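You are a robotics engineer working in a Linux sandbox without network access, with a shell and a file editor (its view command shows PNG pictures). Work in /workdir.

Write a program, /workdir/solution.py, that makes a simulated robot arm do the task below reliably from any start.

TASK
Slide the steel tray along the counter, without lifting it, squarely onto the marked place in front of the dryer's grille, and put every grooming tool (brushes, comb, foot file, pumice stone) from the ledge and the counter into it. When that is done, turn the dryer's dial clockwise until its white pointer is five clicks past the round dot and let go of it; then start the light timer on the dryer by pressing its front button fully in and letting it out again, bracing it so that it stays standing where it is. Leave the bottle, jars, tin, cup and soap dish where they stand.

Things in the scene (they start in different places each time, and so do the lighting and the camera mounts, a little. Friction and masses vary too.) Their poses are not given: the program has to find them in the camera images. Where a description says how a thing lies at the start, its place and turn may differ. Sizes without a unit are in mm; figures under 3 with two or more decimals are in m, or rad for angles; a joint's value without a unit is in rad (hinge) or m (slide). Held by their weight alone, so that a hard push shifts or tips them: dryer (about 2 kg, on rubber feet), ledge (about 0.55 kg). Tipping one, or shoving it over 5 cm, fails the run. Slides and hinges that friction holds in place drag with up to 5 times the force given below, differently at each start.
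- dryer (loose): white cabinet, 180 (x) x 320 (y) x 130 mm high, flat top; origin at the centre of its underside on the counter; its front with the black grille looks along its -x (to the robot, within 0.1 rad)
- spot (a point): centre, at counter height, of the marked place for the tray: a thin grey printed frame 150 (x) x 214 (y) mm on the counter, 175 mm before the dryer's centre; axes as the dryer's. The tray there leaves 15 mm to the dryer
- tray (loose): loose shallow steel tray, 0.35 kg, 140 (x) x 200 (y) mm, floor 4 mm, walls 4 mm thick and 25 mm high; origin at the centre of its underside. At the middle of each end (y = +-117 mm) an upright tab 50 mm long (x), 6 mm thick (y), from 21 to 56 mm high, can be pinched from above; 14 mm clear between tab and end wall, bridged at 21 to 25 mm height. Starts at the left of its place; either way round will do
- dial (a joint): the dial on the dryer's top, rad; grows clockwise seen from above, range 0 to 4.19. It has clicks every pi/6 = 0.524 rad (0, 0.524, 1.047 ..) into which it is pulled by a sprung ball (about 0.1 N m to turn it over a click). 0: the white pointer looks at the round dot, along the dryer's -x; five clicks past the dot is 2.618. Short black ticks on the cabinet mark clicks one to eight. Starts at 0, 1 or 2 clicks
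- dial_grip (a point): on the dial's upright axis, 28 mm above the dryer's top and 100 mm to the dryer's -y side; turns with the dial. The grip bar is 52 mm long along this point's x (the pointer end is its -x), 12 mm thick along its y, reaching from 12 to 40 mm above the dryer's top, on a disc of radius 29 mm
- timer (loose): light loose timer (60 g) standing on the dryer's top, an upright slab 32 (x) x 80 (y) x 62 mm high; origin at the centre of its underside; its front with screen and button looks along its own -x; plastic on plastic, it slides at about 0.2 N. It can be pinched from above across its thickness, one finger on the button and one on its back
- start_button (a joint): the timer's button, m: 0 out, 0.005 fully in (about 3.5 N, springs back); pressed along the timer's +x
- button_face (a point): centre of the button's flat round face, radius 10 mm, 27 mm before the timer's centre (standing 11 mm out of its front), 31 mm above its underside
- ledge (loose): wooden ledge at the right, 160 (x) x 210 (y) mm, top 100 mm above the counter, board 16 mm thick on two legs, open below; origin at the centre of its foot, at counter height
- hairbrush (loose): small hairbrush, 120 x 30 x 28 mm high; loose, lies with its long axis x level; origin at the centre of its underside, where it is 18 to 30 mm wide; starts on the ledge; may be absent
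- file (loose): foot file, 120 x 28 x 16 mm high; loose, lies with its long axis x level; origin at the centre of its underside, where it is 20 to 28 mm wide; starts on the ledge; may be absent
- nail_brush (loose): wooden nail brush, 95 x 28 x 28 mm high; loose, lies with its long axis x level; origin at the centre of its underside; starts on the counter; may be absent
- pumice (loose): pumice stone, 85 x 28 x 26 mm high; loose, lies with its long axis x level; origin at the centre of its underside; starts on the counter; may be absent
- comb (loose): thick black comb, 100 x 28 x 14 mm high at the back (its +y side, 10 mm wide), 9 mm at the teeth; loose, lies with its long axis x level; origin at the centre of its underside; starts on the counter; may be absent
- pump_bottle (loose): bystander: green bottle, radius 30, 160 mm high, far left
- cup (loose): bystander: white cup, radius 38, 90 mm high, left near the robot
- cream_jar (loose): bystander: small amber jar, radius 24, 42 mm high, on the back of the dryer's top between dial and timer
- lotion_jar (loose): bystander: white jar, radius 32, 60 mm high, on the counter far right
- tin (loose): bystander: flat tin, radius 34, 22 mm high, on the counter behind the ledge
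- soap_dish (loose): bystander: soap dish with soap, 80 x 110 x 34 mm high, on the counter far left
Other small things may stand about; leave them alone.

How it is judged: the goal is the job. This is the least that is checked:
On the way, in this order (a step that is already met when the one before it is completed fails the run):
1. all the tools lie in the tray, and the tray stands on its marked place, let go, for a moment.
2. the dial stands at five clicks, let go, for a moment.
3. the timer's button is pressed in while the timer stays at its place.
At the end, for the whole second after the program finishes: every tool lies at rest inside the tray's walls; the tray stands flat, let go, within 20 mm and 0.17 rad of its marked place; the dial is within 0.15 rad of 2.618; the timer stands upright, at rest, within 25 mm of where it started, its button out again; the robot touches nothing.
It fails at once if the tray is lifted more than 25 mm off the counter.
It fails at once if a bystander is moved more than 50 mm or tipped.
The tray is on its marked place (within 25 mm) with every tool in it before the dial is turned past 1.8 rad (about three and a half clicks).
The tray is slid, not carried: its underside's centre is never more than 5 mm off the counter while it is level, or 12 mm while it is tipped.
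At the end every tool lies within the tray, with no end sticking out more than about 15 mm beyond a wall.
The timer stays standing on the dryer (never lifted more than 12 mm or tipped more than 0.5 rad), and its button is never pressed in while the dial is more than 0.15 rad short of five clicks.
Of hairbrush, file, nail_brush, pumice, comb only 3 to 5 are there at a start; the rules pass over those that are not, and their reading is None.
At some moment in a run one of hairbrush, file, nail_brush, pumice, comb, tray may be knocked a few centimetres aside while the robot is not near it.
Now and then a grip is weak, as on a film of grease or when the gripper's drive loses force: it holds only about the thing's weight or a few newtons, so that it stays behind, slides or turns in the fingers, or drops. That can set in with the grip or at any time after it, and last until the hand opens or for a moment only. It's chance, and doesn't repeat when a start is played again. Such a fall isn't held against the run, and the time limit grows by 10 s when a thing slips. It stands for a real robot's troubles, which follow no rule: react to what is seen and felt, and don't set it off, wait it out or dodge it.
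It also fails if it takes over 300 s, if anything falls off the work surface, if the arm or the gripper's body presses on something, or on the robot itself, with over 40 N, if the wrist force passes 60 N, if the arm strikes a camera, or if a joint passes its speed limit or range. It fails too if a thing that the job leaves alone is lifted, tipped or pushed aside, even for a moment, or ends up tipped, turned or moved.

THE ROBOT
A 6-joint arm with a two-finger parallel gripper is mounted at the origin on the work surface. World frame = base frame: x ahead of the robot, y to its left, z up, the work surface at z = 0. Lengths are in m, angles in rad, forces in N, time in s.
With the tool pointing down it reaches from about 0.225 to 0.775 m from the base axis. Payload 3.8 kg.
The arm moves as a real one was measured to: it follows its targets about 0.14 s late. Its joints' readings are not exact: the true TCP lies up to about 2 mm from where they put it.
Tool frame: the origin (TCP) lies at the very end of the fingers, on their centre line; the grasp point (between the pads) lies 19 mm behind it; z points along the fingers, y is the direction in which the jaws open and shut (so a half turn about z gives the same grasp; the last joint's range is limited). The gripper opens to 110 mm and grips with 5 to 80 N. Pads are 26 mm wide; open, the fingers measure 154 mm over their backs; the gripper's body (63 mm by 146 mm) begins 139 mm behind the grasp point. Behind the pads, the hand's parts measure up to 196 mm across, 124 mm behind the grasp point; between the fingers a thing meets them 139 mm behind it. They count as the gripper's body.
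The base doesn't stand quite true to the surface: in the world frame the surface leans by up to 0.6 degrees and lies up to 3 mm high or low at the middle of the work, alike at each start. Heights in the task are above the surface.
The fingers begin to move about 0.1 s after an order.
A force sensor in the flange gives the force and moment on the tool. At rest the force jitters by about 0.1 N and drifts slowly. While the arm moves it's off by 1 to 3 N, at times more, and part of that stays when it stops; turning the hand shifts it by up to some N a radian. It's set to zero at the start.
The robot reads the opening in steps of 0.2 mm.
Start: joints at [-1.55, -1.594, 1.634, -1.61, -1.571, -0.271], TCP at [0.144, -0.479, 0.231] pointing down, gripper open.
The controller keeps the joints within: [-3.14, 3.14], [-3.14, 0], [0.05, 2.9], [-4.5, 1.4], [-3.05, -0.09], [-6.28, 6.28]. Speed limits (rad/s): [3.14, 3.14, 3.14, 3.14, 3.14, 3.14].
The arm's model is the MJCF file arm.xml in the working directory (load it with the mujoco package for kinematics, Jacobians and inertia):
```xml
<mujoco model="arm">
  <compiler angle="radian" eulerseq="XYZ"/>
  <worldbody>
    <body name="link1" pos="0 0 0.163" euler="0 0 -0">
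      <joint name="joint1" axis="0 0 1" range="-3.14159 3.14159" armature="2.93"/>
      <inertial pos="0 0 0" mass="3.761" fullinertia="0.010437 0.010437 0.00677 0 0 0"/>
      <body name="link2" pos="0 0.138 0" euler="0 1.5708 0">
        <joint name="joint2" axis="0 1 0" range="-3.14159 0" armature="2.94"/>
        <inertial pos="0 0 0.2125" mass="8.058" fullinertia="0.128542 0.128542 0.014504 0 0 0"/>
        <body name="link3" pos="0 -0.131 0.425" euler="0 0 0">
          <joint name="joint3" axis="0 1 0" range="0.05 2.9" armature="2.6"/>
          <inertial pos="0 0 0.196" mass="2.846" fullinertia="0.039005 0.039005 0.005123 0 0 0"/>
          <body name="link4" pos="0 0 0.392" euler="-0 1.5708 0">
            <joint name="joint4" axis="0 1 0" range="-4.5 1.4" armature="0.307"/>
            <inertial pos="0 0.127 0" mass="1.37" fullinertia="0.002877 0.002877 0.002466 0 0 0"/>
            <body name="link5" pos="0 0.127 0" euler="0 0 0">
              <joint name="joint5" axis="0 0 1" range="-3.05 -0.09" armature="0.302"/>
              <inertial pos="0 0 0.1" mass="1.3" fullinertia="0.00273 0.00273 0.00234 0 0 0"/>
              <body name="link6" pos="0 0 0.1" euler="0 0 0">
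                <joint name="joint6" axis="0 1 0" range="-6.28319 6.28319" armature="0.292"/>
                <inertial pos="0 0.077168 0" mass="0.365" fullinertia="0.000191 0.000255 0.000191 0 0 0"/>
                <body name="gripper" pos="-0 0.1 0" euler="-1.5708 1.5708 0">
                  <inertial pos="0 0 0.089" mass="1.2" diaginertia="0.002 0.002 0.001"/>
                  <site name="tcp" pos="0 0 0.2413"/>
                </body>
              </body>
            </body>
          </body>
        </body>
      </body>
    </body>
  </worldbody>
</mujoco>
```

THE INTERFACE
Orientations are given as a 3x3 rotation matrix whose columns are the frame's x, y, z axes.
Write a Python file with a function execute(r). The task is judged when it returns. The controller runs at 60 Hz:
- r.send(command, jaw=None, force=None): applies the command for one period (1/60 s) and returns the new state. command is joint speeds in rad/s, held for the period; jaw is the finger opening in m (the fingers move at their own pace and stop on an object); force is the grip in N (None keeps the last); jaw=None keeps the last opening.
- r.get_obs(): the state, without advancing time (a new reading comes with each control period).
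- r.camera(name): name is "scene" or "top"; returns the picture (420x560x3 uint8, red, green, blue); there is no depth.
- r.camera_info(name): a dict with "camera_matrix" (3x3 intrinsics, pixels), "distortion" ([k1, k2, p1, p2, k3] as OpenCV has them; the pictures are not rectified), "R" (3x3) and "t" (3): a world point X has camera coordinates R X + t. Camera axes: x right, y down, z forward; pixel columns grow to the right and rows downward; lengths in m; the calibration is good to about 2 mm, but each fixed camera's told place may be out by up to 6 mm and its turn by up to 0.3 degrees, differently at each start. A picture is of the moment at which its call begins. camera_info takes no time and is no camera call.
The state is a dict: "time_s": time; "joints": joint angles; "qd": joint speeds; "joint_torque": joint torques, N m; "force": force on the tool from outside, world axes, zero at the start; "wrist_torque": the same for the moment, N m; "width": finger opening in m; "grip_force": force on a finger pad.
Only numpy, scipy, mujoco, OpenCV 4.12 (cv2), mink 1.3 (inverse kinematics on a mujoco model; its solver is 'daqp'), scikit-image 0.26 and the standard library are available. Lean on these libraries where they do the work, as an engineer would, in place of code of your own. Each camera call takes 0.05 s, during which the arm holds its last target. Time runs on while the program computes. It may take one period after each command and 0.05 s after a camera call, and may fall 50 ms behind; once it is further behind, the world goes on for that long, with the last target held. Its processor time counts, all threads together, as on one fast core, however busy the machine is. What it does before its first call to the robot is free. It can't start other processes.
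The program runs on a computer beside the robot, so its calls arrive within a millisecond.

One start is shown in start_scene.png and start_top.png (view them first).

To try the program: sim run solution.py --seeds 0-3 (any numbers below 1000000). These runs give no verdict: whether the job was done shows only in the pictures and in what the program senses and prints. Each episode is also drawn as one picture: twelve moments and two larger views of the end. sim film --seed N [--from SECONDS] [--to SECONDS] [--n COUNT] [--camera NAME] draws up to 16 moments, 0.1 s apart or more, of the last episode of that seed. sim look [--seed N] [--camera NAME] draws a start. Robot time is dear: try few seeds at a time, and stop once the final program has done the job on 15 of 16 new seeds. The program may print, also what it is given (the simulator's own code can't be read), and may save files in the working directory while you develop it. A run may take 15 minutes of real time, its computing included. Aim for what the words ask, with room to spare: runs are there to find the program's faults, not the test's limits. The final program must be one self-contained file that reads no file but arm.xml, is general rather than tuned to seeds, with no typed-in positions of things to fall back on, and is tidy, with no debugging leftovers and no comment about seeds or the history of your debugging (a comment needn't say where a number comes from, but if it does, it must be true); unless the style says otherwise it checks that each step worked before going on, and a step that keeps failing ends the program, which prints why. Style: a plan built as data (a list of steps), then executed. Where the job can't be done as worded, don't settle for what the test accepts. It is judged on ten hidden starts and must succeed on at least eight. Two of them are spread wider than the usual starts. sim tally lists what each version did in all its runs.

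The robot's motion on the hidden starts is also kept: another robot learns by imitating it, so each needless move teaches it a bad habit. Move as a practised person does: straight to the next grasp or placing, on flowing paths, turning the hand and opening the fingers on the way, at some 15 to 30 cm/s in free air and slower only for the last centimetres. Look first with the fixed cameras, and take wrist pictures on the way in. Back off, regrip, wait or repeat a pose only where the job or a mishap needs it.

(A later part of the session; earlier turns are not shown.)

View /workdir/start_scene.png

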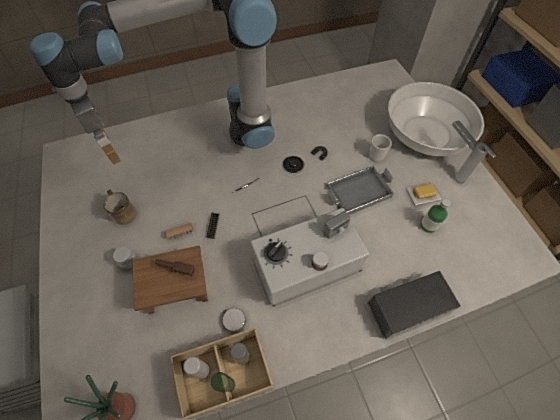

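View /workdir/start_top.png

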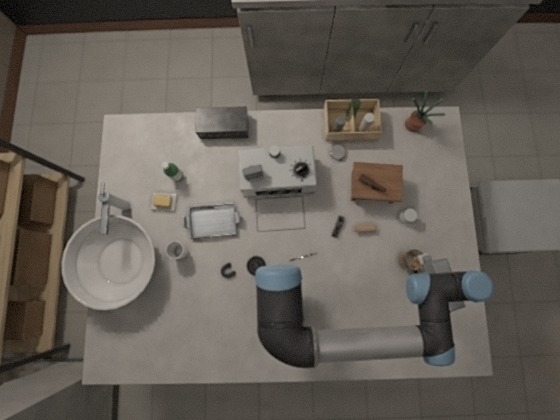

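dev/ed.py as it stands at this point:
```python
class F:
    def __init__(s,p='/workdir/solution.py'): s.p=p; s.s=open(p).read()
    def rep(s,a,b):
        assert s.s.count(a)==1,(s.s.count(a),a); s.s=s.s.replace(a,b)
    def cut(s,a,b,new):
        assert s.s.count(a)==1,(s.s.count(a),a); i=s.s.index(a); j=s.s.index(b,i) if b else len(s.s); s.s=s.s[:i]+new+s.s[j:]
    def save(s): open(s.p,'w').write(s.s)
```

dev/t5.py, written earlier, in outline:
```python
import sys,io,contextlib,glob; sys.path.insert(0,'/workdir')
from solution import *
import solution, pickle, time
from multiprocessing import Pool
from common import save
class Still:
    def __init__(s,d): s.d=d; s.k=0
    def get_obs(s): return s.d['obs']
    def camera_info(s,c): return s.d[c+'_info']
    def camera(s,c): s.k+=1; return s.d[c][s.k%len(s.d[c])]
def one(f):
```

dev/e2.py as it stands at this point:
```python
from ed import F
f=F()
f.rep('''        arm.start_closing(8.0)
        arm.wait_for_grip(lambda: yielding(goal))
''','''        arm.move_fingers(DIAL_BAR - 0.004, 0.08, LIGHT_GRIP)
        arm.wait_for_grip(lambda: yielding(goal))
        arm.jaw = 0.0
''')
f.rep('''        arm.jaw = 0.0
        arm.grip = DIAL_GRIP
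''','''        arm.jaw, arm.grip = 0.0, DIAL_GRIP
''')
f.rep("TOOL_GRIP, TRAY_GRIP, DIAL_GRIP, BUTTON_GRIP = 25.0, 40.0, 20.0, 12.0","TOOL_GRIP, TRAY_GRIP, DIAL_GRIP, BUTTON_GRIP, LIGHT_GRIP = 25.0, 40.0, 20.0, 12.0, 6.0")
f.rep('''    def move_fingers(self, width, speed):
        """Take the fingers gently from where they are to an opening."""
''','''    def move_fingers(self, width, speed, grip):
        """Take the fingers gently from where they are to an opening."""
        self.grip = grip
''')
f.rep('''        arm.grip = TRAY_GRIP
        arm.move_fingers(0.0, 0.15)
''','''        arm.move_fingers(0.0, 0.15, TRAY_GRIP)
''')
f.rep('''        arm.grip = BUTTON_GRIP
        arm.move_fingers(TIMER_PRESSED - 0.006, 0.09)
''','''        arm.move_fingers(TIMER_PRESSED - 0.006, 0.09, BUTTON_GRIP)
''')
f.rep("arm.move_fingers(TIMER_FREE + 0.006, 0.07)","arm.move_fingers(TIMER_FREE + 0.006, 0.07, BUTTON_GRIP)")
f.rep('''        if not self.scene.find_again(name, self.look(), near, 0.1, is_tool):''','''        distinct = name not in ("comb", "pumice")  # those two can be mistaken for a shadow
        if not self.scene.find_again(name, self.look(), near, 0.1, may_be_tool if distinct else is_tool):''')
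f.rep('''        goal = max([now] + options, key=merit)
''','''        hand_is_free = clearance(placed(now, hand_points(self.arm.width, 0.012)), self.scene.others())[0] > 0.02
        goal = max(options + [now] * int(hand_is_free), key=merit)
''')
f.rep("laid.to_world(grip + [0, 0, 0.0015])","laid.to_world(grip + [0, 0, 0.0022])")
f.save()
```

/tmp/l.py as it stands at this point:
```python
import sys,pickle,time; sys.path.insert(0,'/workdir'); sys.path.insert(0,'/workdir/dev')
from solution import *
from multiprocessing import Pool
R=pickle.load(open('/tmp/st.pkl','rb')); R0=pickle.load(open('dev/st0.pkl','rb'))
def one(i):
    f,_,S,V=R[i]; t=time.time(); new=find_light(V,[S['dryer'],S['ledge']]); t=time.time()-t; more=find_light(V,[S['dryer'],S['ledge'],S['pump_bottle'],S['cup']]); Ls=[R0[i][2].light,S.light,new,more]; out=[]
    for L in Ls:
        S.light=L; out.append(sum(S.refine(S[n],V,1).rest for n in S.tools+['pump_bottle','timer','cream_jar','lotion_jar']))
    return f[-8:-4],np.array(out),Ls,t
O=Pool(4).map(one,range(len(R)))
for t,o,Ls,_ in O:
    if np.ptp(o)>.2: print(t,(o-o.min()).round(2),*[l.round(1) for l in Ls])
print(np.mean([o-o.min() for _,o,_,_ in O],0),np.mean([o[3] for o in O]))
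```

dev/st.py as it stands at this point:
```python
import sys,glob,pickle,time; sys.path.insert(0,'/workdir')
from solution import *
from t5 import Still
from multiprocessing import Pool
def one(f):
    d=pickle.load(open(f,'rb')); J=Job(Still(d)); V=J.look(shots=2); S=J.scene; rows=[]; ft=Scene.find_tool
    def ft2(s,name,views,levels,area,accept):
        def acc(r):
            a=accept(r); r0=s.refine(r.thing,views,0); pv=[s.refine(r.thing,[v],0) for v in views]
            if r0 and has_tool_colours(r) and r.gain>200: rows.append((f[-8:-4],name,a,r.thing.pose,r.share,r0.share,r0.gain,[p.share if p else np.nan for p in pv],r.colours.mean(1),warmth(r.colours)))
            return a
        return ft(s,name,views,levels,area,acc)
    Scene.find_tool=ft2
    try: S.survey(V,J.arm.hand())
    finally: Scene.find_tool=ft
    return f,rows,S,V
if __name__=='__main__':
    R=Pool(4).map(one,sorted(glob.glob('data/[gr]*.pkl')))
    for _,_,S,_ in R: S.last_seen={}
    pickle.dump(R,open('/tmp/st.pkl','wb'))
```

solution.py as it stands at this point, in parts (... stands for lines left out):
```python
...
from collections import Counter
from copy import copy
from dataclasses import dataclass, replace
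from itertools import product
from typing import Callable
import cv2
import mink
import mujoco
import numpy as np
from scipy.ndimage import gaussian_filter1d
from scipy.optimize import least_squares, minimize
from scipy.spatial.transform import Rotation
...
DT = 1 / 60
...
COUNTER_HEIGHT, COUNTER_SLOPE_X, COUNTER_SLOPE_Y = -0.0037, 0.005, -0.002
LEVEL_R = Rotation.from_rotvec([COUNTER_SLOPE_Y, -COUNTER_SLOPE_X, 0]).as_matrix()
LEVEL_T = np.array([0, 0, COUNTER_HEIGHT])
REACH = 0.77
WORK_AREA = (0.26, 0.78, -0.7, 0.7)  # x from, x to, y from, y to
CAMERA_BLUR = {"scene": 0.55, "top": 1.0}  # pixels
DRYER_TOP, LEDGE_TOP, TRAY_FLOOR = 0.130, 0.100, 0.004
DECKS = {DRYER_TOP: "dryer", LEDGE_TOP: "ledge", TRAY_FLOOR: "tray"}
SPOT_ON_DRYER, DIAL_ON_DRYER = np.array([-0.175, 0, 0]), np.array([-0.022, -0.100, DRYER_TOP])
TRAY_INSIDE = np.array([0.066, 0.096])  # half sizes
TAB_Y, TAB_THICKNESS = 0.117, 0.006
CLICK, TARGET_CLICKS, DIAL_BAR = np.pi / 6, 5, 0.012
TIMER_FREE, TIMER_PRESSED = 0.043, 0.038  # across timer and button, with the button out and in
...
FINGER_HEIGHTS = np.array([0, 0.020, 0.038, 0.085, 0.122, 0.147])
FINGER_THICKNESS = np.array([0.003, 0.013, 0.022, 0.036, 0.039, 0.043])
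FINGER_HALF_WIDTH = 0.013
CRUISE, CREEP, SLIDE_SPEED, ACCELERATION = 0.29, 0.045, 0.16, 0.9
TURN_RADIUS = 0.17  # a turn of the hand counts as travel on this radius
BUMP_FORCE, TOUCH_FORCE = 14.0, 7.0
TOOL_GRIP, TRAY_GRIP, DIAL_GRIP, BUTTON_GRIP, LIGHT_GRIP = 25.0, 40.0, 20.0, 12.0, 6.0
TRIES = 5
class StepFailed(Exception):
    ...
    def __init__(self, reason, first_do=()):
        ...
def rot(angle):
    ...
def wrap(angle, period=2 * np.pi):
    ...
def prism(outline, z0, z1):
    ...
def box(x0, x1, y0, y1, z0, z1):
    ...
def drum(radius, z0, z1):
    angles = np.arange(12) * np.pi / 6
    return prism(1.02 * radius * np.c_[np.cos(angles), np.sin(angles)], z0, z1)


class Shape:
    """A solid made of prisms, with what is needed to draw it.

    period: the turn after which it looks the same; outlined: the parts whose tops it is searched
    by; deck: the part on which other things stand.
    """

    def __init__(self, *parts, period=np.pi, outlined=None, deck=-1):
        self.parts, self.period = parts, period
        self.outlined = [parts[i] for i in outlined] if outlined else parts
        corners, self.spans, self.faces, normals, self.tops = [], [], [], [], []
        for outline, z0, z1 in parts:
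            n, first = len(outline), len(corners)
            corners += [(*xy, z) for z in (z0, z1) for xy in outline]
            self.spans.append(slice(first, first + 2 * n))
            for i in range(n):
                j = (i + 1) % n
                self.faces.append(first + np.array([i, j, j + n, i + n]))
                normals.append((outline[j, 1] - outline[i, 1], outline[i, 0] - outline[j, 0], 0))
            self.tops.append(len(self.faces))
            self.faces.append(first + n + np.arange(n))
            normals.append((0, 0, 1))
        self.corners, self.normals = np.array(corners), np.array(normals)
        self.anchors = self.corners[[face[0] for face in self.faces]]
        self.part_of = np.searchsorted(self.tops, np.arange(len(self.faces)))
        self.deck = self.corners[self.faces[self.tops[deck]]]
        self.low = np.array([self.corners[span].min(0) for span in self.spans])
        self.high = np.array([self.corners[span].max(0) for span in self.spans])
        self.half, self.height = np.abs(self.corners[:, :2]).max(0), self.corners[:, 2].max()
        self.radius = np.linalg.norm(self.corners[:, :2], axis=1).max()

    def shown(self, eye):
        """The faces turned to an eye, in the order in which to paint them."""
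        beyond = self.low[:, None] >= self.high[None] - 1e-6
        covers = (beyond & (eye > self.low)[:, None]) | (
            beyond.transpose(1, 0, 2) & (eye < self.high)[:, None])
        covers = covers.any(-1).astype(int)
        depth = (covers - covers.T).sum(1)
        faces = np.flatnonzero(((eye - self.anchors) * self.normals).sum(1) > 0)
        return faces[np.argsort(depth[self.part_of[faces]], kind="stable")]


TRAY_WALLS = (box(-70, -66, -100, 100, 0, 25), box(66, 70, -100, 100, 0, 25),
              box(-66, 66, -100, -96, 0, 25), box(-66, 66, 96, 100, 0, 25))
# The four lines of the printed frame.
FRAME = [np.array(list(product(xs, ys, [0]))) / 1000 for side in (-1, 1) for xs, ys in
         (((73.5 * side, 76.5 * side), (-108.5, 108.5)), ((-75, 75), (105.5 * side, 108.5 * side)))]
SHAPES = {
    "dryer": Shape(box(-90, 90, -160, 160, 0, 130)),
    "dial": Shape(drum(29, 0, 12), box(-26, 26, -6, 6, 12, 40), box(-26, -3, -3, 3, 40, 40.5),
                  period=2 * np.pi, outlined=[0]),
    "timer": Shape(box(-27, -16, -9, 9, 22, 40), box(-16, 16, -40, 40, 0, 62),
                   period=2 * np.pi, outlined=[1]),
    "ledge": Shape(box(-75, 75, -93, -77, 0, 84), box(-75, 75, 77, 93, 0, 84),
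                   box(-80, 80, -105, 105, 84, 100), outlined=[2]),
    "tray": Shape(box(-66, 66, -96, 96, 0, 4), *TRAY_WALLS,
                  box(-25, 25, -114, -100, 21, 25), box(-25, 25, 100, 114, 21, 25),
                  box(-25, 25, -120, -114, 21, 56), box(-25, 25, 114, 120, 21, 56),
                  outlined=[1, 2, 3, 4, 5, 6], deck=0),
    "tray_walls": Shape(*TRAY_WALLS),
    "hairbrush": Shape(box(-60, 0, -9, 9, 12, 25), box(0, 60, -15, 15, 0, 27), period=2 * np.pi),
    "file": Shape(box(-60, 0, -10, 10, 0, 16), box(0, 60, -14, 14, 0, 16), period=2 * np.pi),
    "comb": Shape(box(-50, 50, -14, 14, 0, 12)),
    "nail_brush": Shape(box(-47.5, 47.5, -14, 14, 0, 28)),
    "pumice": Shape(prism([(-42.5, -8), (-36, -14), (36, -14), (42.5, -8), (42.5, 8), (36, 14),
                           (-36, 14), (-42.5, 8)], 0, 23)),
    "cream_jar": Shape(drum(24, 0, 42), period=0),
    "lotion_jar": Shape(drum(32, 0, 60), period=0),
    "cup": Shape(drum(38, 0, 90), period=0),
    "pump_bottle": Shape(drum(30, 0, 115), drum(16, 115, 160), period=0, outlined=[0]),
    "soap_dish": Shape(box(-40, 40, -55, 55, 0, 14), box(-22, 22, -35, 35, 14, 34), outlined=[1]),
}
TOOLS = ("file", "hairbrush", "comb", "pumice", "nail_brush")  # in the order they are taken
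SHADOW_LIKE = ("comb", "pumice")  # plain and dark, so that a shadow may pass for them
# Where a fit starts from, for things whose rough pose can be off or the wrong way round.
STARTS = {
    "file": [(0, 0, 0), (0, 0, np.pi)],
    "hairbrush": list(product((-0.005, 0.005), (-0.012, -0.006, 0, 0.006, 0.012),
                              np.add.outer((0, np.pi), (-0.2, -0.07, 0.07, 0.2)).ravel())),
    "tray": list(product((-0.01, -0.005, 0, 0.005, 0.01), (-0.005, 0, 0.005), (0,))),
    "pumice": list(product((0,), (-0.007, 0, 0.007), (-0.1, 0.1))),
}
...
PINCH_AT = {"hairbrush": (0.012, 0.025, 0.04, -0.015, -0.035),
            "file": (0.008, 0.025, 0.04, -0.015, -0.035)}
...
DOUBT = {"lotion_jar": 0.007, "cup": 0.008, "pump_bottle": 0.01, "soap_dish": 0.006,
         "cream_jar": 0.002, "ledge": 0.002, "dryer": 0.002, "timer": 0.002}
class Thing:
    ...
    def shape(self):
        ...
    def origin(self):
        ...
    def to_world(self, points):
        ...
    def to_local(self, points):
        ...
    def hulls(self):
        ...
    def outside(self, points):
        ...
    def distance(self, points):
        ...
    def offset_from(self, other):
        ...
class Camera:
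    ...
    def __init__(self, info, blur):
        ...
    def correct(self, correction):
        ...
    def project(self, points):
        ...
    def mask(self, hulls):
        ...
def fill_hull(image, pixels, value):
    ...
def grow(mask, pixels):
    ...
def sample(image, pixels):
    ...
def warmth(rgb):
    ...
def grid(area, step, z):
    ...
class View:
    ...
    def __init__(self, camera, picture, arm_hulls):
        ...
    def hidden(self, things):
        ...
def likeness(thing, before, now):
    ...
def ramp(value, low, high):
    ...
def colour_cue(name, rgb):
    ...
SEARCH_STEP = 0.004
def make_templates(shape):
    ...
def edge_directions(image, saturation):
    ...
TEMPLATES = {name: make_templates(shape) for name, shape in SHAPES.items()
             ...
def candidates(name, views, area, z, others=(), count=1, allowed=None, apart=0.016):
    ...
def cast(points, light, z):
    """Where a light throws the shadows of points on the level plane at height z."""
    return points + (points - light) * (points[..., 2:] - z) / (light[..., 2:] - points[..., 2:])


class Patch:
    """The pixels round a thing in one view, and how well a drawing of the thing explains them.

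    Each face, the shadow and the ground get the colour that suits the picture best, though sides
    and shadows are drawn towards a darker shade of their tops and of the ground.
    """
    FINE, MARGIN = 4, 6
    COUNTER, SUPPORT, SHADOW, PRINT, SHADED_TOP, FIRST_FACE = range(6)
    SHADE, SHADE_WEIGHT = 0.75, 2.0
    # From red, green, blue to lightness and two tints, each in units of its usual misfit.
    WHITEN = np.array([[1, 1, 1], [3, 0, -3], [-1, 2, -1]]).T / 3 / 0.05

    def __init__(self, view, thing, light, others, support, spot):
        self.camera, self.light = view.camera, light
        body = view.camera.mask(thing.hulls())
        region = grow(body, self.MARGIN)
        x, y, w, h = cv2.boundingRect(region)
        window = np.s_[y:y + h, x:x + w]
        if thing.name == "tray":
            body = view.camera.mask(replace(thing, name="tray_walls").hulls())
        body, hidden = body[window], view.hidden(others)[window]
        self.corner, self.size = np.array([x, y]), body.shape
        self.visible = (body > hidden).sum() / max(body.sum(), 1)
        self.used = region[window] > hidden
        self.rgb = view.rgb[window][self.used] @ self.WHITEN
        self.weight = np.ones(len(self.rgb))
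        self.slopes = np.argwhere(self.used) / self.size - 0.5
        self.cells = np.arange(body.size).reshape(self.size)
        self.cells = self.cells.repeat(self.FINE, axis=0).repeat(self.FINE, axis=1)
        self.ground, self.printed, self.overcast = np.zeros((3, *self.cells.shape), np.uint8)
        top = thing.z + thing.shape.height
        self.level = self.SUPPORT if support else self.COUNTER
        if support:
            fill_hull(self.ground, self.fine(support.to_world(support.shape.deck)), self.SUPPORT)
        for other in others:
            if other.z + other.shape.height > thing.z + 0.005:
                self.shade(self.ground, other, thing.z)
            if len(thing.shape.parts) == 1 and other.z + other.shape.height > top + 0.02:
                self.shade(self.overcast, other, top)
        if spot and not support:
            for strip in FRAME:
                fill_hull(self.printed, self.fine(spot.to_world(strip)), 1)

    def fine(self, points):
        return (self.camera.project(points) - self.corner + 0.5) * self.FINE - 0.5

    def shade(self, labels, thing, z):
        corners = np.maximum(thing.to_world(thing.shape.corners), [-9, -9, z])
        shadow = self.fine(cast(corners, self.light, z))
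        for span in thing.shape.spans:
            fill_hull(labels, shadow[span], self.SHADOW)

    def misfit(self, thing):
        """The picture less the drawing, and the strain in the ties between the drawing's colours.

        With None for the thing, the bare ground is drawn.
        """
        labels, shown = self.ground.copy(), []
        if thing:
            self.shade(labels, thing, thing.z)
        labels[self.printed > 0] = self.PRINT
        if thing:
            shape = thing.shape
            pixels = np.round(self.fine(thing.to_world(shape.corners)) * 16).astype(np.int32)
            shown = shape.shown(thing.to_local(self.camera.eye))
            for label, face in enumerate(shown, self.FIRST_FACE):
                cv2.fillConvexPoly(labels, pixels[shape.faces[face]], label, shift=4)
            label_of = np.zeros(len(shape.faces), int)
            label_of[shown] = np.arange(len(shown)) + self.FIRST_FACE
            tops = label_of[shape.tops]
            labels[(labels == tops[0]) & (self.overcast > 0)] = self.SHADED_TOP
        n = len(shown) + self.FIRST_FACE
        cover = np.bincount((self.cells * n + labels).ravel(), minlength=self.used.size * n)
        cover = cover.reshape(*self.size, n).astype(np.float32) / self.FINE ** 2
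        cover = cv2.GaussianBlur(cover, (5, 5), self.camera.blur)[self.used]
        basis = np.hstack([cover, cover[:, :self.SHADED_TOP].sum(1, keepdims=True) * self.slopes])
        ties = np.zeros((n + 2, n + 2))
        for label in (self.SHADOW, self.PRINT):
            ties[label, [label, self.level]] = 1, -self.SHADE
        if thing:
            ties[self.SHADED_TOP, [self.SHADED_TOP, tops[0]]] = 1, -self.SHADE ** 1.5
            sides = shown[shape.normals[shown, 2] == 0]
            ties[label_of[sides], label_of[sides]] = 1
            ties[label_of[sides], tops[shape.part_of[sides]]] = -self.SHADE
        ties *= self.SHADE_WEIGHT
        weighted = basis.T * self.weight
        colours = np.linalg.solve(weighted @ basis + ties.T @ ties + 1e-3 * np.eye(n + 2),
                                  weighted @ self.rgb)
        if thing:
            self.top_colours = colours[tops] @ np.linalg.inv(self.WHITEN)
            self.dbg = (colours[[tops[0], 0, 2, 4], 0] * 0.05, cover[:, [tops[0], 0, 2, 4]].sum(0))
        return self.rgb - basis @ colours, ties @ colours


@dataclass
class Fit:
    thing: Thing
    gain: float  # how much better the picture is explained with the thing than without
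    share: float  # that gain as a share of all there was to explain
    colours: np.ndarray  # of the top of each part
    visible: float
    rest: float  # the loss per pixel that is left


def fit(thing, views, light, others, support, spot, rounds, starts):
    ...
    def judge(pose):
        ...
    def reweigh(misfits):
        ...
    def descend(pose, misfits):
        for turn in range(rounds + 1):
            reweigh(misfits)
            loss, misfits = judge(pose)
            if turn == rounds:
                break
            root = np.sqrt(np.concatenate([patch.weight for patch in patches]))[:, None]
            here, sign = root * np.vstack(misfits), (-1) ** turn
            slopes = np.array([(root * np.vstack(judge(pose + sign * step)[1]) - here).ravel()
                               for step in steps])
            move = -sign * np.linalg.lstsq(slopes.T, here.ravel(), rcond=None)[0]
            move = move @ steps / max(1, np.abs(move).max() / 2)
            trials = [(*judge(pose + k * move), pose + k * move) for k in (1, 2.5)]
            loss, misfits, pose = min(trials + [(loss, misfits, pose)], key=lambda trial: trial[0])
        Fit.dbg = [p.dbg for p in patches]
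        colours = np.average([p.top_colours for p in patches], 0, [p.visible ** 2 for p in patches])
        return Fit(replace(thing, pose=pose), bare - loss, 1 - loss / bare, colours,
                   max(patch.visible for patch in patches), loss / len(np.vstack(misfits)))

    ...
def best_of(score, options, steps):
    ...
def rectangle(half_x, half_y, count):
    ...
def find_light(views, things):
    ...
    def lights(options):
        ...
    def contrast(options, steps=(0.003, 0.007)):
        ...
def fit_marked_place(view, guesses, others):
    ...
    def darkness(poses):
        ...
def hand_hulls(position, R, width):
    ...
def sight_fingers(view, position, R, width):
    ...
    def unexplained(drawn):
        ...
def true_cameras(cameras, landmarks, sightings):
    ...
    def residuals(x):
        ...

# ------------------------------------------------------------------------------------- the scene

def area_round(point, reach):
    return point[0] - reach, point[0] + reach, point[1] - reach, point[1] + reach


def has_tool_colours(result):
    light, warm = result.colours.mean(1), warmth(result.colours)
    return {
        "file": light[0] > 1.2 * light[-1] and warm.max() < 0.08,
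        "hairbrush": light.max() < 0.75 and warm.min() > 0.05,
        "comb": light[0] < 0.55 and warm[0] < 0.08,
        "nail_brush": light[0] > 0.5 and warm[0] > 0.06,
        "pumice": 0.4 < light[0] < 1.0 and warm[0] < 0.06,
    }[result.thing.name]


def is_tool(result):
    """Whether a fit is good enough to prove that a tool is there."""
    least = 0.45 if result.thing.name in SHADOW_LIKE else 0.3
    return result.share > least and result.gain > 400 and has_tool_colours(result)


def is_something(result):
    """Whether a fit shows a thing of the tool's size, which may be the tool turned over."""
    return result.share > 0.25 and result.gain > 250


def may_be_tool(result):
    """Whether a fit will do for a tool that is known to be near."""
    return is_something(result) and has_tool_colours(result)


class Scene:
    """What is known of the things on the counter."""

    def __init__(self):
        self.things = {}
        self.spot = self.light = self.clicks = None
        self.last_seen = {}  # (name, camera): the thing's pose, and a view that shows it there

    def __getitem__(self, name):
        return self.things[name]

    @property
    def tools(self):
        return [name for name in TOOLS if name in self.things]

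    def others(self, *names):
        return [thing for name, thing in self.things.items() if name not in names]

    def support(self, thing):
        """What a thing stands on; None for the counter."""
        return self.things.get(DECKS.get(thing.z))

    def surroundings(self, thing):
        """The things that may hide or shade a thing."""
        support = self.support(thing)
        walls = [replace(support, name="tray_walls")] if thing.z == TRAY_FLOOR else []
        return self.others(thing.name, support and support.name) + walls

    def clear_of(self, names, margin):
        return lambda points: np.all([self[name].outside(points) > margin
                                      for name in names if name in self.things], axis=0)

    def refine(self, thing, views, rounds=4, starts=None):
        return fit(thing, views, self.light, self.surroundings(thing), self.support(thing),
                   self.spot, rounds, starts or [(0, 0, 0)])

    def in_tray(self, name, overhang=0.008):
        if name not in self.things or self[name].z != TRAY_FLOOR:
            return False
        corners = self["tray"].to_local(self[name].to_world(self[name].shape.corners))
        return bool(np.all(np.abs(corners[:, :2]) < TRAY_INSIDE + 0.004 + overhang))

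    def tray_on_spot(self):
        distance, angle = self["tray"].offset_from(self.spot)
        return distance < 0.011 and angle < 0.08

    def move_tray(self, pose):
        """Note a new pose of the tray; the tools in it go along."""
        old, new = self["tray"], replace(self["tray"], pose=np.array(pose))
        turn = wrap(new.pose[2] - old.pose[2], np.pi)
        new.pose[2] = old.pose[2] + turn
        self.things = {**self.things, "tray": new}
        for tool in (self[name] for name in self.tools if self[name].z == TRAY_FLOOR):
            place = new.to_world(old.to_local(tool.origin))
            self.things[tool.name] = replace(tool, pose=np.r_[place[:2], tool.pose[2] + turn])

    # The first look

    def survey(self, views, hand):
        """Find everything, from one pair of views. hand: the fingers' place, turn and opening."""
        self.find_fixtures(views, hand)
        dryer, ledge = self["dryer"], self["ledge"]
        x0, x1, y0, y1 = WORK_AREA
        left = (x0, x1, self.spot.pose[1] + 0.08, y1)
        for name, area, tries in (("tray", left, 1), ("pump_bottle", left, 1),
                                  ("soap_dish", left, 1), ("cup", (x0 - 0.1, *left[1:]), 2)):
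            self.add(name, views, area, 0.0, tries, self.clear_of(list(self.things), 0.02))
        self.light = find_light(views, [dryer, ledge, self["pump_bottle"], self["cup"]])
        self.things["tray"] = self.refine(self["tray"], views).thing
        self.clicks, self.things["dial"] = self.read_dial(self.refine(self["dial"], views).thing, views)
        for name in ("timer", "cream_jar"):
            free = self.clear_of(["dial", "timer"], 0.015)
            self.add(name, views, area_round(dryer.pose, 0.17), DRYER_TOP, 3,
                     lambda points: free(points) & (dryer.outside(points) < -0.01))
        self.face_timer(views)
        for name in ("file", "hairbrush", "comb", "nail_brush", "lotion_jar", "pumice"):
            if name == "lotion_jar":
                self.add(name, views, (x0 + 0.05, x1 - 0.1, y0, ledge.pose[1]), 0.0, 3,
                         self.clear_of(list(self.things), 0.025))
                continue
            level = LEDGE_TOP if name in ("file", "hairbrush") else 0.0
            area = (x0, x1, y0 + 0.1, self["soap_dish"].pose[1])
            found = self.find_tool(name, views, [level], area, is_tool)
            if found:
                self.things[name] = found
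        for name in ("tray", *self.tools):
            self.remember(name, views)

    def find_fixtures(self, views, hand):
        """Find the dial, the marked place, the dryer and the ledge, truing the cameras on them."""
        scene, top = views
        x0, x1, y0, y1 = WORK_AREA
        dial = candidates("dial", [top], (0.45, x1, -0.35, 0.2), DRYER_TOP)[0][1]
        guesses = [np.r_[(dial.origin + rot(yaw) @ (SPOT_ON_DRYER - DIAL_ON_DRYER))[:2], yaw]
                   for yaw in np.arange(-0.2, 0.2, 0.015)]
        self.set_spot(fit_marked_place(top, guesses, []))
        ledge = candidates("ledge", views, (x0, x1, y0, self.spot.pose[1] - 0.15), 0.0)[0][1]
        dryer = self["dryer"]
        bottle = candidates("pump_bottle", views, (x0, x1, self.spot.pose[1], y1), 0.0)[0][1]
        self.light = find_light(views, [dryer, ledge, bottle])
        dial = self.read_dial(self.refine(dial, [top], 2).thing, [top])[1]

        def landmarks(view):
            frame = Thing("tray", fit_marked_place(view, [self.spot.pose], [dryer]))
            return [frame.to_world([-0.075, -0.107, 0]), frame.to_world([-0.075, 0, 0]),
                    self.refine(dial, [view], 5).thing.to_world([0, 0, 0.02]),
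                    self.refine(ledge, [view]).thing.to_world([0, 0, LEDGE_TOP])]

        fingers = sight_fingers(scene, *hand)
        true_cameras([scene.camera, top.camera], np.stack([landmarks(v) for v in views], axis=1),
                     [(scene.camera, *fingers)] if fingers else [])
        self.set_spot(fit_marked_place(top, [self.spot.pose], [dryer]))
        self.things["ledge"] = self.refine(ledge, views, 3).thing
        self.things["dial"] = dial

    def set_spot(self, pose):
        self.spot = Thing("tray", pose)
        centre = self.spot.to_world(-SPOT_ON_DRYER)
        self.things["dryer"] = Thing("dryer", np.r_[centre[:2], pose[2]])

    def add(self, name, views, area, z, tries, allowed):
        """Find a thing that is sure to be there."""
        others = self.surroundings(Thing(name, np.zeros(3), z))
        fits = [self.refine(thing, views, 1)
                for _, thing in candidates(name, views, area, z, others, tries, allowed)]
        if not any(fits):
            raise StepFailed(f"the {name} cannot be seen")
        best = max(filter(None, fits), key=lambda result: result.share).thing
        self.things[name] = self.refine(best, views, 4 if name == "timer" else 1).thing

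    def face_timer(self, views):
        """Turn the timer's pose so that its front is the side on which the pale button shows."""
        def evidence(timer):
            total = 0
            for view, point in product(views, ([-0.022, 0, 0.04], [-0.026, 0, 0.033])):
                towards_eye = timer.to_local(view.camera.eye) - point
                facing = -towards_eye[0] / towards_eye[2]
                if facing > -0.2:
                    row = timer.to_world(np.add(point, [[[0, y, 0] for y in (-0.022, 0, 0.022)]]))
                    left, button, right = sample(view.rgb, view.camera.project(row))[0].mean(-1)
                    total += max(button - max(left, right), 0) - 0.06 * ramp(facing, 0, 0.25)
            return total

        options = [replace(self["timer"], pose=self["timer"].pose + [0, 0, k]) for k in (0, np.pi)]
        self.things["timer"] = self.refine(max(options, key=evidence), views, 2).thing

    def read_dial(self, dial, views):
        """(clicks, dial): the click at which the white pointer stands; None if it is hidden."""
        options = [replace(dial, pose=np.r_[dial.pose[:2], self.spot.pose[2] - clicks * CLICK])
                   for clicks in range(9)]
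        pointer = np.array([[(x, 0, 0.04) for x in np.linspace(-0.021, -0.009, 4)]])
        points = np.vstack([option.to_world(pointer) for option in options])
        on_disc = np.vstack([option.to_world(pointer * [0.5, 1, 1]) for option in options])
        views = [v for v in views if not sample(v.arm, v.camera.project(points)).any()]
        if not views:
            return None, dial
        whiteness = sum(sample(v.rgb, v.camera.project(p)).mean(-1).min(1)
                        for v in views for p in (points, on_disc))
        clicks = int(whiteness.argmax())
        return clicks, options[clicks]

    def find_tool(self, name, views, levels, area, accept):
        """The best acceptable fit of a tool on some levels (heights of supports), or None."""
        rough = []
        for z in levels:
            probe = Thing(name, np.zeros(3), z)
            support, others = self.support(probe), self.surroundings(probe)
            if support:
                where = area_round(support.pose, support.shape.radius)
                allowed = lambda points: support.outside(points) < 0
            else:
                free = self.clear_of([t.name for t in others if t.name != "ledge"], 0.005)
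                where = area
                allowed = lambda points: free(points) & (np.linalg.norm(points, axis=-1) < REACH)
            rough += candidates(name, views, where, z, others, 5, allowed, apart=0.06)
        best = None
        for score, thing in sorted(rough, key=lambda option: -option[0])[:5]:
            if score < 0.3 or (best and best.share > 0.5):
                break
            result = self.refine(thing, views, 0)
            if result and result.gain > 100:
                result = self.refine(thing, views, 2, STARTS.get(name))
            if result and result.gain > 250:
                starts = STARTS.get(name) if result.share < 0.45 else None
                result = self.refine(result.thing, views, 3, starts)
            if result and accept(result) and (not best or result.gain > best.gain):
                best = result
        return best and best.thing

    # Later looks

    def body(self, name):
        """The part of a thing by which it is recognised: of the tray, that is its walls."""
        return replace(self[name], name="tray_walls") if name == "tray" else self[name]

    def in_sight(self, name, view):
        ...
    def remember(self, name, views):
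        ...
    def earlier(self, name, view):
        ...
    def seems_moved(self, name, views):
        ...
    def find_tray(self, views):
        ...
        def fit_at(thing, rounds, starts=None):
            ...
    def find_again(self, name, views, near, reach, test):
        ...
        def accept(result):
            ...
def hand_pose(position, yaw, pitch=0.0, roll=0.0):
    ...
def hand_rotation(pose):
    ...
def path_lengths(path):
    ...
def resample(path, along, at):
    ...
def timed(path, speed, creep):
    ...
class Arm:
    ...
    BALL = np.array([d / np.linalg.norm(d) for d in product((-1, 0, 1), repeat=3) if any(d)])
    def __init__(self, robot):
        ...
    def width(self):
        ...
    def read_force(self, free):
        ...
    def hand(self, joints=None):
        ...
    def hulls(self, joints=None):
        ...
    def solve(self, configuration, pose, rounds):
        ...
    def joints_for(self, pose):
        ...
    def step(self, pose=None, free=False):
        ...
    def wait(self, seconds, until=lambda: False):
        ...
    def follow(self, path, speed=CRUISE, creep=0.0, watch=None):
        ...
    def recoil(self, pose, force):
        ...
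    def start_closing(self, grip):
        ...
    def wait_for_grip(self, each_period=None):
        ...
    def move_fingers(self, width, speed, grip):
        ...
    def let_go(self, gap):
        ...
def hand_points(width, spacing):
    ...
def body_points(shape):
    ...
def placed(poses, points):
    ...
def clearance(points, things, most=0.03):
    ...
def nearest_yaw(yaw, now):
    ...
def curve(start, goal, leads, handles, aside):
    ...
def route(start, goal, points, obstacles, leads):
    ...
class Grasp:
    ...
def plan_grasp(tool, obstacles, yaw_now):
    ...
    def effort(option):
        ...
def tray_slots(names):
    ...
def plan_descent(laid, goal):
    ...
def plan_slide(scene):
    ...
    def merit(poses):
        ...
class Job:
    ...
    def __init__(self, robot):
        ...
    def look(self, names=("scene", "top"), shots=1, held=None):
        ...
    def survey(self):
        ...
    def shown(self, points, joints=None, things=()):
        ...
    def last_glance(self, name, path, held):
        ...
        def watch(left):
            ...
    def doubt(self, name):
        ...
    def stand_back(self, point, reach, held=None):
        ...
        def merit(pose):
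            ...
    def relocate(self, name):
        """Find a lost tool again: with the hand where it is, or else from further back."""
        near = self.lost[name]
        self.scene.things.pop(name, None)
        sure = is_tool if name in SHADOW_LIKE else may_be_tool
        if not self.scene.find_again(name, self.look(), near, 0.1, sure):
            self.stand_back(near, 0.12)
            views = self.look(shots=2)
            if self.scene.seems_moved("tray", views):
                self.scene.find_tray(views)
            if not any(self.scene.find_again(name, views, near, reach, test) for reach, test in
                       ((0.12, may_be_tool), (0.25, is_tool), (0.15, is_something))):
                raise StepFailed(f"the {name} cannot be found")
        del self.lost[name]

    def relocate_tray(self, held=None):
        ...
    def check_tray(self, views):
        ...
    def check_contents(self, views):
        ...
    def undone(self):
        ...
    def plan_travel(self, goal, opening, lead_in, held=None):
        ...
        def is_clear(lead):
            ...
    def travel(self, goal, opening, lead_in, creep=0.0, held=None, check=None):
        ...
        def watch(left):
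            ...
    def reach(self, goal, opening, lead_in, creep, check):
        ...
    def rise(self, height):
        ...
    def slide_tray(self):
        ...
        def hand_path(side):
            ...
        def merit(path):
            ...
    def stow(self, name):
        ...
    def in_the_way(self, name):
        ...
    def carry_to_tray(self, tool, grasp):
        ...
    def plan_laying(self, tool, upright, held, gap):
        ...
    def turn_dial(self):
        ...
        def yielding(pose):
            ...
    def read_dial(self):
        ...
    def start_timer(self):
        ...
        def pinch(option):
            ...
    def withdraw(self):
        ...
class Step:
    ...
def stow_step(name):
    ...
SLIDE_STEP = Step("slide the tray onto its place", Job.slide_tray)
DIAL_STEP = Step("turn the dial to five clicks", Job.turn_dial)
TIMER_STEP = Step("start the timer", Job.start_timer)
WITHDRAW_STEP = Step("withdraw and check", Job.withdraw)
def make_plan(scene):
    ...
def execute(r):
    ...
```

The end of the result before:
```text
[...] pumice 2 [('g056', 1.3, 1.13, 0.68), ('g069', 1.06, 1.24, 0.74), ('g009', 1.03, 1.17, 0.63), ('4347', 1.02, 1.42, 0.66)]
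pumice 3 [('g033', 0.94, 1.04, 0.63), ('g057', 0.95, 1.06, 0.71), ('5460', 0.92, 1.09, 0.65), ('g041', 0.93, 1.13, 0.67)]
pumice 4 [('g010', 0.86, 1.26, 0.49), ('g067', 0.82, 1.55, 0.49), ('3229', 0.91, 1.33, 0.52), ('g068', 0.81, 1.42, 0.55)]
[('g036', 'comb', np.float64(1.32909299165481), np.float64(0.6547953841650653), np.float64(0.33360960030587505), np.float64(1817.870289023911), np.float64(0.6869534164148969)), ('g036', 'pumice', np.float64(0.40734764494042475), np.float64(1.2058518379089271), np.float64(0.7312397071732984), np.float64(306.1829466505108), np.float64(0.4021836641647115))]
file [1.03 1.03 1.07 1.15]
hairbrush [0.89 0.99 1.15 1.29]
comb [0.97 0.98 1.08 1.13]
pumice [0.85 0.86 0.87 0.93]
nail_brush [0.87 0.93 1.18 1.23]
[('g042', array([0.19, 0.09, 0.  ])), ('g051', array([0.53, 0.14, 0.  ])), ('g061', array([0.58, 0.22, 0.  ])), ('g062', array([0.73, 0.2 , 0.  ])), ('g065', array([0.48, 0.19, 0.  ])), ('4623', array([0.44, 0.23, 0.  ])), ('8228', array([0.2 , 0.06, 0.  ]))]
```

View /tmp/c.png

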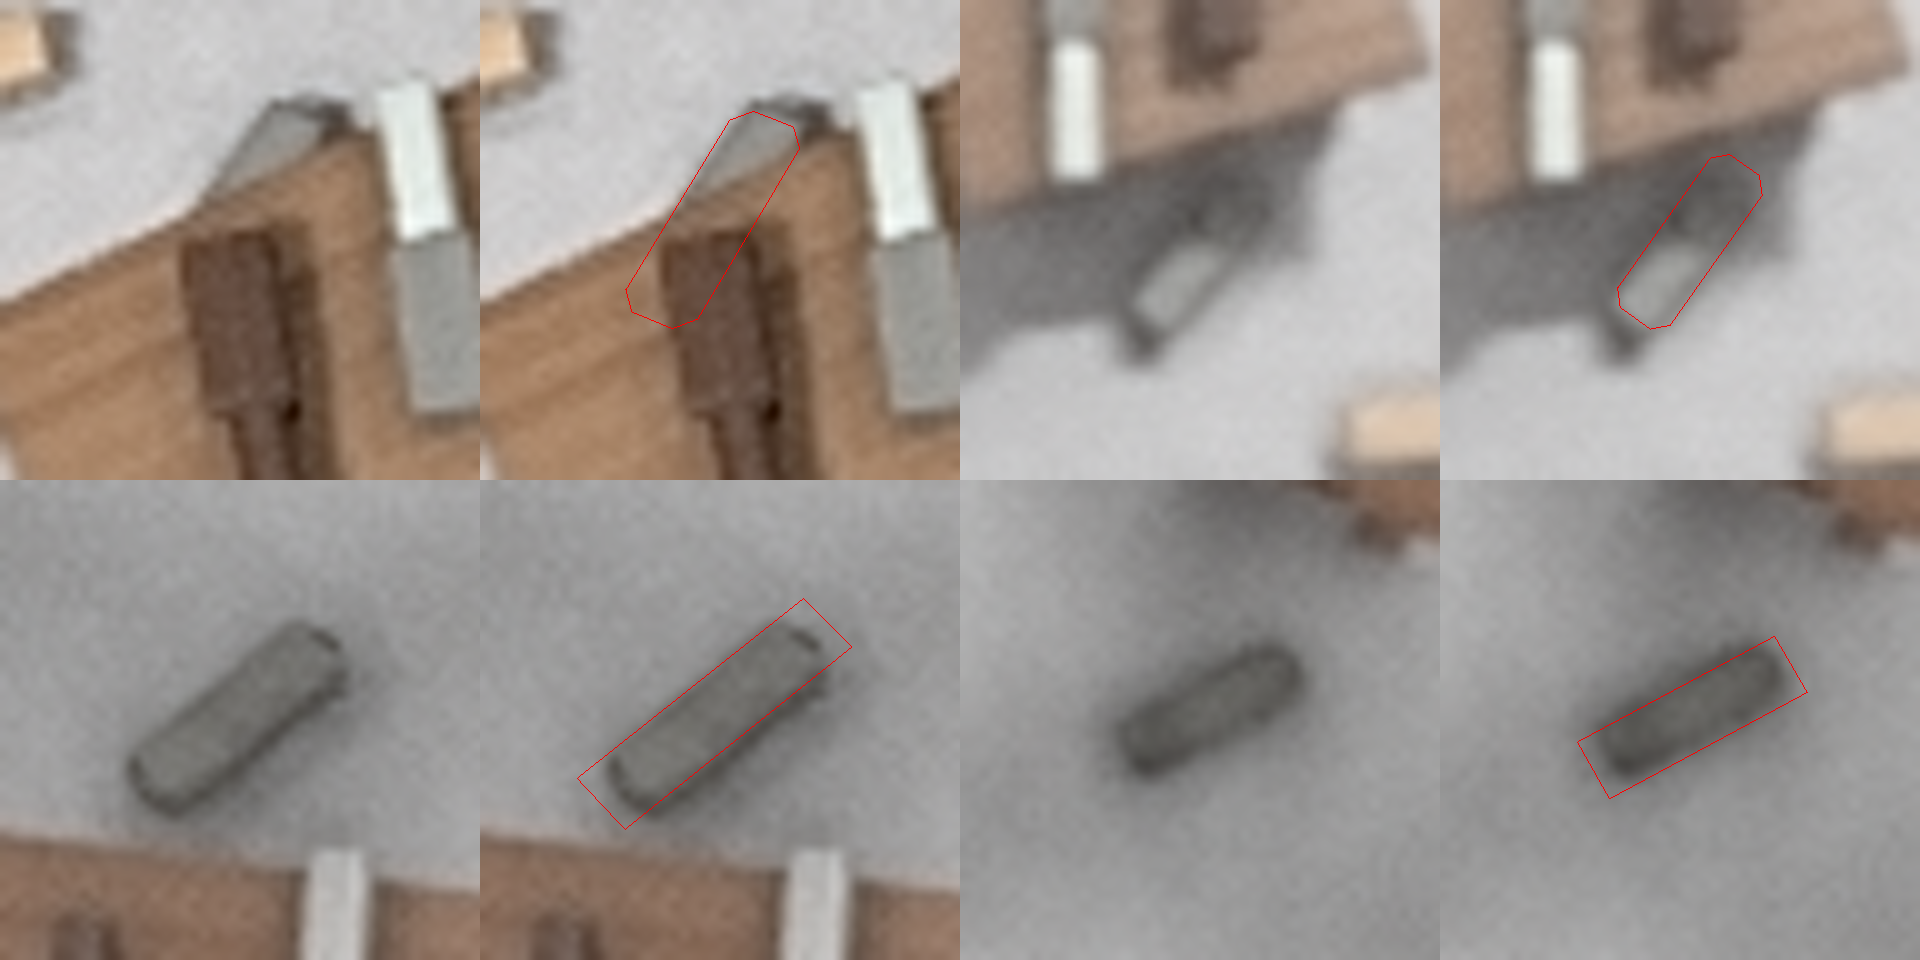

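```bash
cd /workdir && export OPENBLAS_NUM_THREADS=1 OMP_NUM_THREADS=1; cd dev; cat > e12.py <<'E'
from ed import F
f=F()
R=f.rep
R('''            self.dbg = (colours[[tops[0], 0, 2, 4], 0] * 0.05, cover[:, [tops[0], 0, 2, 4]].sum(0))
''','''            self.contrast = colours[tops[0], 0] / max(colours[self.level, 0], 1.0)
''')
R('''        Fit.dbg = [p.dbg for p in patches]
''','')
R('''    rest: float  # the loss per pixel that is left
''','''    rest: float  # the loss per pixel that is left
    lightness: float  # of the top against the ground, in the view that has the least sheen
''')
R("    visible: float\n","    visible: float  # the share of the thing that its best view shows\n")
R("max(patch.visible for patch in patches), loss / len(np.vstack(misfits)))","""max(patch.visible for patch in patches), loss / len(np.vstack(misfits)),
                   min(patch.lightness for patch in patches if patch.visible >= 0.3))""")
R("self.contrast =","self.lightness =")
R('''    "pumice": list(product((0,), (-0.007, 0, 0.007), (-0.1, 0.1))),''','''    "pumice": list(product((-0.005, 0.005), (-0.008, 0, 0.008), (-0.1, 0.1))),''')
f.cut('''def has_tool_colours''','''def is_something''','''def has_tool_colours(result):
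    light, warm = result.colours.mean(1), warmth(result.colours)
    return {
        "file": light[0] > 1.2 * light[-1] and warm.max() < 0.08,
        "hairbrush": light.max() < 0.8 and warm.min() > 0.04,
        "comb": result.lightness < 0.56 and warm[0] < 0.06,
        "nail_brush": light[0] > 0.45 and warm[0] > 0.06,
        "pumice": result.lightness > 0.38 and light[0] < 1.0 and warm[0] < 0.05,
    }[result.thing.name]


def is_tool(result):
    """Whether a fit is good enough to prove that a tool is there."""
    least_share, least_gain, most_rest = {
        "file": (0.3, 600, 1.6), "hairbrush": (0.27, 500, 1.6), "comb": (0.36, 450, 1.35),
        "nail_brush": (0.3, 250, 1.5), "pumice": (0.36, 260, 1.1)}[result.thing.name]
    return (result.share > least_share and result.gain > least_gain and result.rest < most_rest
            and has_tool_colours(result))


''')
R('''SHADOW_LIKE = ("comb", "pumice")  # plain and dark, so that a shadow may pass for them
''','')
R('''        sure = is_tool if name in SHADOW_LIKE else may_be_tool
        if not self.scene.find_again(name, self.look(), near, 0.1, sure):
''','''        if not self.scene.find_again(name, self.look(), near, 0.1, is_tool):
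''')
f.cut('''        for name in ("file", "hairbrush", "comb", "nail_brush", "lotion_jar", "pumice"):''','''        for name in ("tray", *self.tools):''','''        for name in ("file", "hairbrush", "comb", "nail_brush", "lotion_jar", "pumice"):
            if name == "lotion_jar":
                self.add(name, views, (x0 + 0.02, x1 - 0.1, y0, ledge.pose[1]), 0.0, 3,
                         self.clear_of(list(self.things), 0.025))
                continue
            level = LEDGE_TOP if name in ("file", "hairbrush") else 0.0
            area = (x0, x1 - 0.06, y0 + 0.12, self["soap_dish"].pose[1])
            found = self.find_tool(name, views, [level], area,
                                   lambda result: self.is_new_tool(result, views))
            if found:
                self.things[name] = found
''')
R('''    def find_fixtures(self''','''    def is_new_tool(self, result, views):
        """Whether a fit proves a tool, and cannot as well be a shadow, a rim or another tool."""
        tool = result.thing
        if not is_tool(result) or tool.pose[0] < WORK_AREA[0] - 0.01:
            return False
        if tool.z == LEDGE_TOP:
            return self["ledge"].outside(tool.origin) < -0.01
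        if not (self.clear_of(["dryer", *BYSTANDERS], 0.025)(tool.origin)
                and self.clear_of(["ledge", "tray"], 0)(tool.origin)):
            return False
        if tool.name == "comb":
            rival = self.refine(replace(tool, name="pumice"), views, 2, STARTS["pumice"])
            return not rival or result.lightness * result.rest < 0.46 * rival.rest
        has_ends = self.refine(tool, views, 0, [(-0.015, 0, 0), (0.015, 0, 0)])
        return has_ends and has_ends.gain < (0.8 if tool.name == "pumice" else 0.93) * result.gain

    def find_fixtures(self''')
R('''# Where a fit starts from''','''BYSTANDERS = ("cream_jar", "lotion_jar", "cup", "pump_bottle", "soap_dish")
# Where a fit starts from''')
f.cut('''            rough += candidates(name, views, where''','''    # Later looks''','''            rough += candidates(name, views, where, z, others, 7, allowed, apart=0.06)
        best, starts = None, STARTS.get(name)
        for score, thing in sorted(rough, key=lambda option: -option[0])[:7]:
            if score < 0.36 or (best and best.share > 0.5 and best.gain > 600):
                break
            result = self.refine(thing, views, 1, starts)
            if not result or result.gain < 130:
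                continue
            result = self.refine(result.thing, views, 3, starts if result.share < 0.45 else None)
            result = result and self.refine(result.thing, views, 1)
            if result and (not best or result.gain > best.gain) and accept(result):
                best = result
        return best and best.thing

''')
R('''("cup", (x0 - 0.1, *left[1:]), 2))''','''("cup", (0.16, 0.45, left[2] + 0.07, y1), 2))''')
R('''key=lambda result: result.share).thing
        self.things[name] = self.refine(best''','''key=lambda result: result.share * result.gain).thing
        self.things[name] = self.refine(best''')
f.save()
E
python e12.py; cd ..; cat > dev/st3.py <<'E'
import sys,glob,pickle,time; sys.path.insert(0,'/workdir')
from solution import *
from t5 import Still
from multiprocessing import Pool
from st2 import T
T['g055']['pumice']=T['g055'].pop('comb')
O={x[0][-8:-4]:x[2] for x in pickle.load(open('dev/st0.pkl','rb'))}
def one(f):
    d=pickle.load(open(f,'rb')); J=Job(Still(d)); t=time.process_time(); V=J.look(shots=2); S=J.scene; tag=f[-8:-4]; S.survey(V,J.arm.hand()); S.last_seen={}; t=time.process_time()-t
    if tag in T:
        if set(S.tools)!=set(T[tag]): print(tag,'missing',set(T[tag])-set(S.tools),'extra',[(n,S[n].pose.round(2)) for n in set(S.tools)-set(T[tag])])
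        for n,th in S.things.items():
            if n in O[tag].things:
                o=O[tag][n]; dd=np.linalg.norm(o.pose[:2]-th.pose[:2]); a=abs(wrap(o.pose[2]-th.pose[2],th.shape.period or 1e-9))
                if dd>(.012 if n in BYSTANDERS else .004) or a>.1: print(tag,n,'differs %.3f %.2f'%(dd,a),o.pose.round(2),th.pose.round(2))
    return f,t,S,V
if __name__=='__main__':
    R=Pool(4).map(one,sorted(glob.glob('data/[gr]*.pkl'))); pickle.dump(R,open('/tmp/st.pkl','wb')); print('time',np.percentile([r[1] for r in R],[0,50,100]))
E
python dev/st3.py
```

```text
g012 dial differs 0.001 0.52 [ 0.64 -0.17  0.02] [ 0.64 -0.17 -0.5 ]
g012 cup differs 0.057 0.00 [0.34 0.43 0.  ] [0.32 0.38 0.  ]
g048 cup differs 0.345 0.00 [0.29 0.1  0.  ] [0.31 0.44 0.  ]
g050 tray differs 0.006 0.01 [0.42 0.2  0.06] [0.42 0.19 0.06]
g051 cup differs 0.338 0.00 [0.29 0.1  0.  ] [0.31 0.44 0.  ]
g068 cream_jar differs 0.054 0.00 [0.74 0.01 0.  ] [ 0.73 -0.04  0.  ]
g000 pump_bottle differs 0.017 0.00 [0.58 0.45 0.  ] [0.6  0.44 0.  ]
g003 cup differs 0.020 0.00 [0.28 0.46 0.  ] [0.28 0.44 0.  ]
g033 cup differs 0.317 0.00 [0.29 0.1  0.  ] [0.28 0.42 0.  ]
g057 hairbrush differs 0.006 0.02 [ 0.44 -0.33  5.82] [ 0.44 -0.33  5.8 ]
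g058 lotion_jar differs 0.217 0.00 [ 0.5  -0.51  0.  ] [ 0.29 -0.58  0.  ]
8228 cup differs 0.069 0.00 [0.22 0.12 0.  ] [0.2  0.05 0.  ]
g007 cup differs 0.080 0.00 [0.32 0.46 0.  ] [0.24 0.44 0.  ]
g038 lotion_jar differs 0.040 0.00 [ 0.36 -0.53  0.  ] [ 0.32 -0.55  0.  ]
g039 tray differs 0.006 0.03 [0.42 0.23 0.16] [0.42 0.23 0.13]
g040 cup differs 0.068 0.00 [0.32 0.43 0.  ] [0.27 0.38 0.  ]
g055 hairbrush differs 0.008 0.02 [ 0.54 -0.41  5.89] [ 0.54 -0.4   5.91]
3229 cup differs 0.047 0.00 [0.31 0.41 0.  ] [0.28 0.45 0.  ]
4347 cup differs 0.016 0.00 [0.28 0.46 0.  ] [0.28 0.44 0.  ]
4623 cup differs 0.209 0.00 [0.24 0.45 0.  ] [0.45 0.41 0.  ]
g043 cup differs 0.061 0.00 [0.29 0.35 0.  ] [0.27 0.41 0.  ]
g062 cup differs 0.238 0.00 [0.22 0.37 0.  ] [0.44 0.45 0.  ]
g064 cup differs 0.032 0.00 [0.35 0.44 0.  ] [0.35 0.47 0.  ]
5740 pumice differs 0.014 0.07 [ 0.39 -0.18 -0.14] [ 0.38 -0.17 -0.07]
5907 lotion_jar differs 0.239 0.00 [ 0.52 -0.49  0.  ] [ 0.39 -0.29  0.  ]
6659 hairbrush differs 0.013 0.09 [ 0.49 -0.22  6.18] [ 0.48 -0.22  6.09]
time [2.63714673 2.93769105 4.34299462]
```

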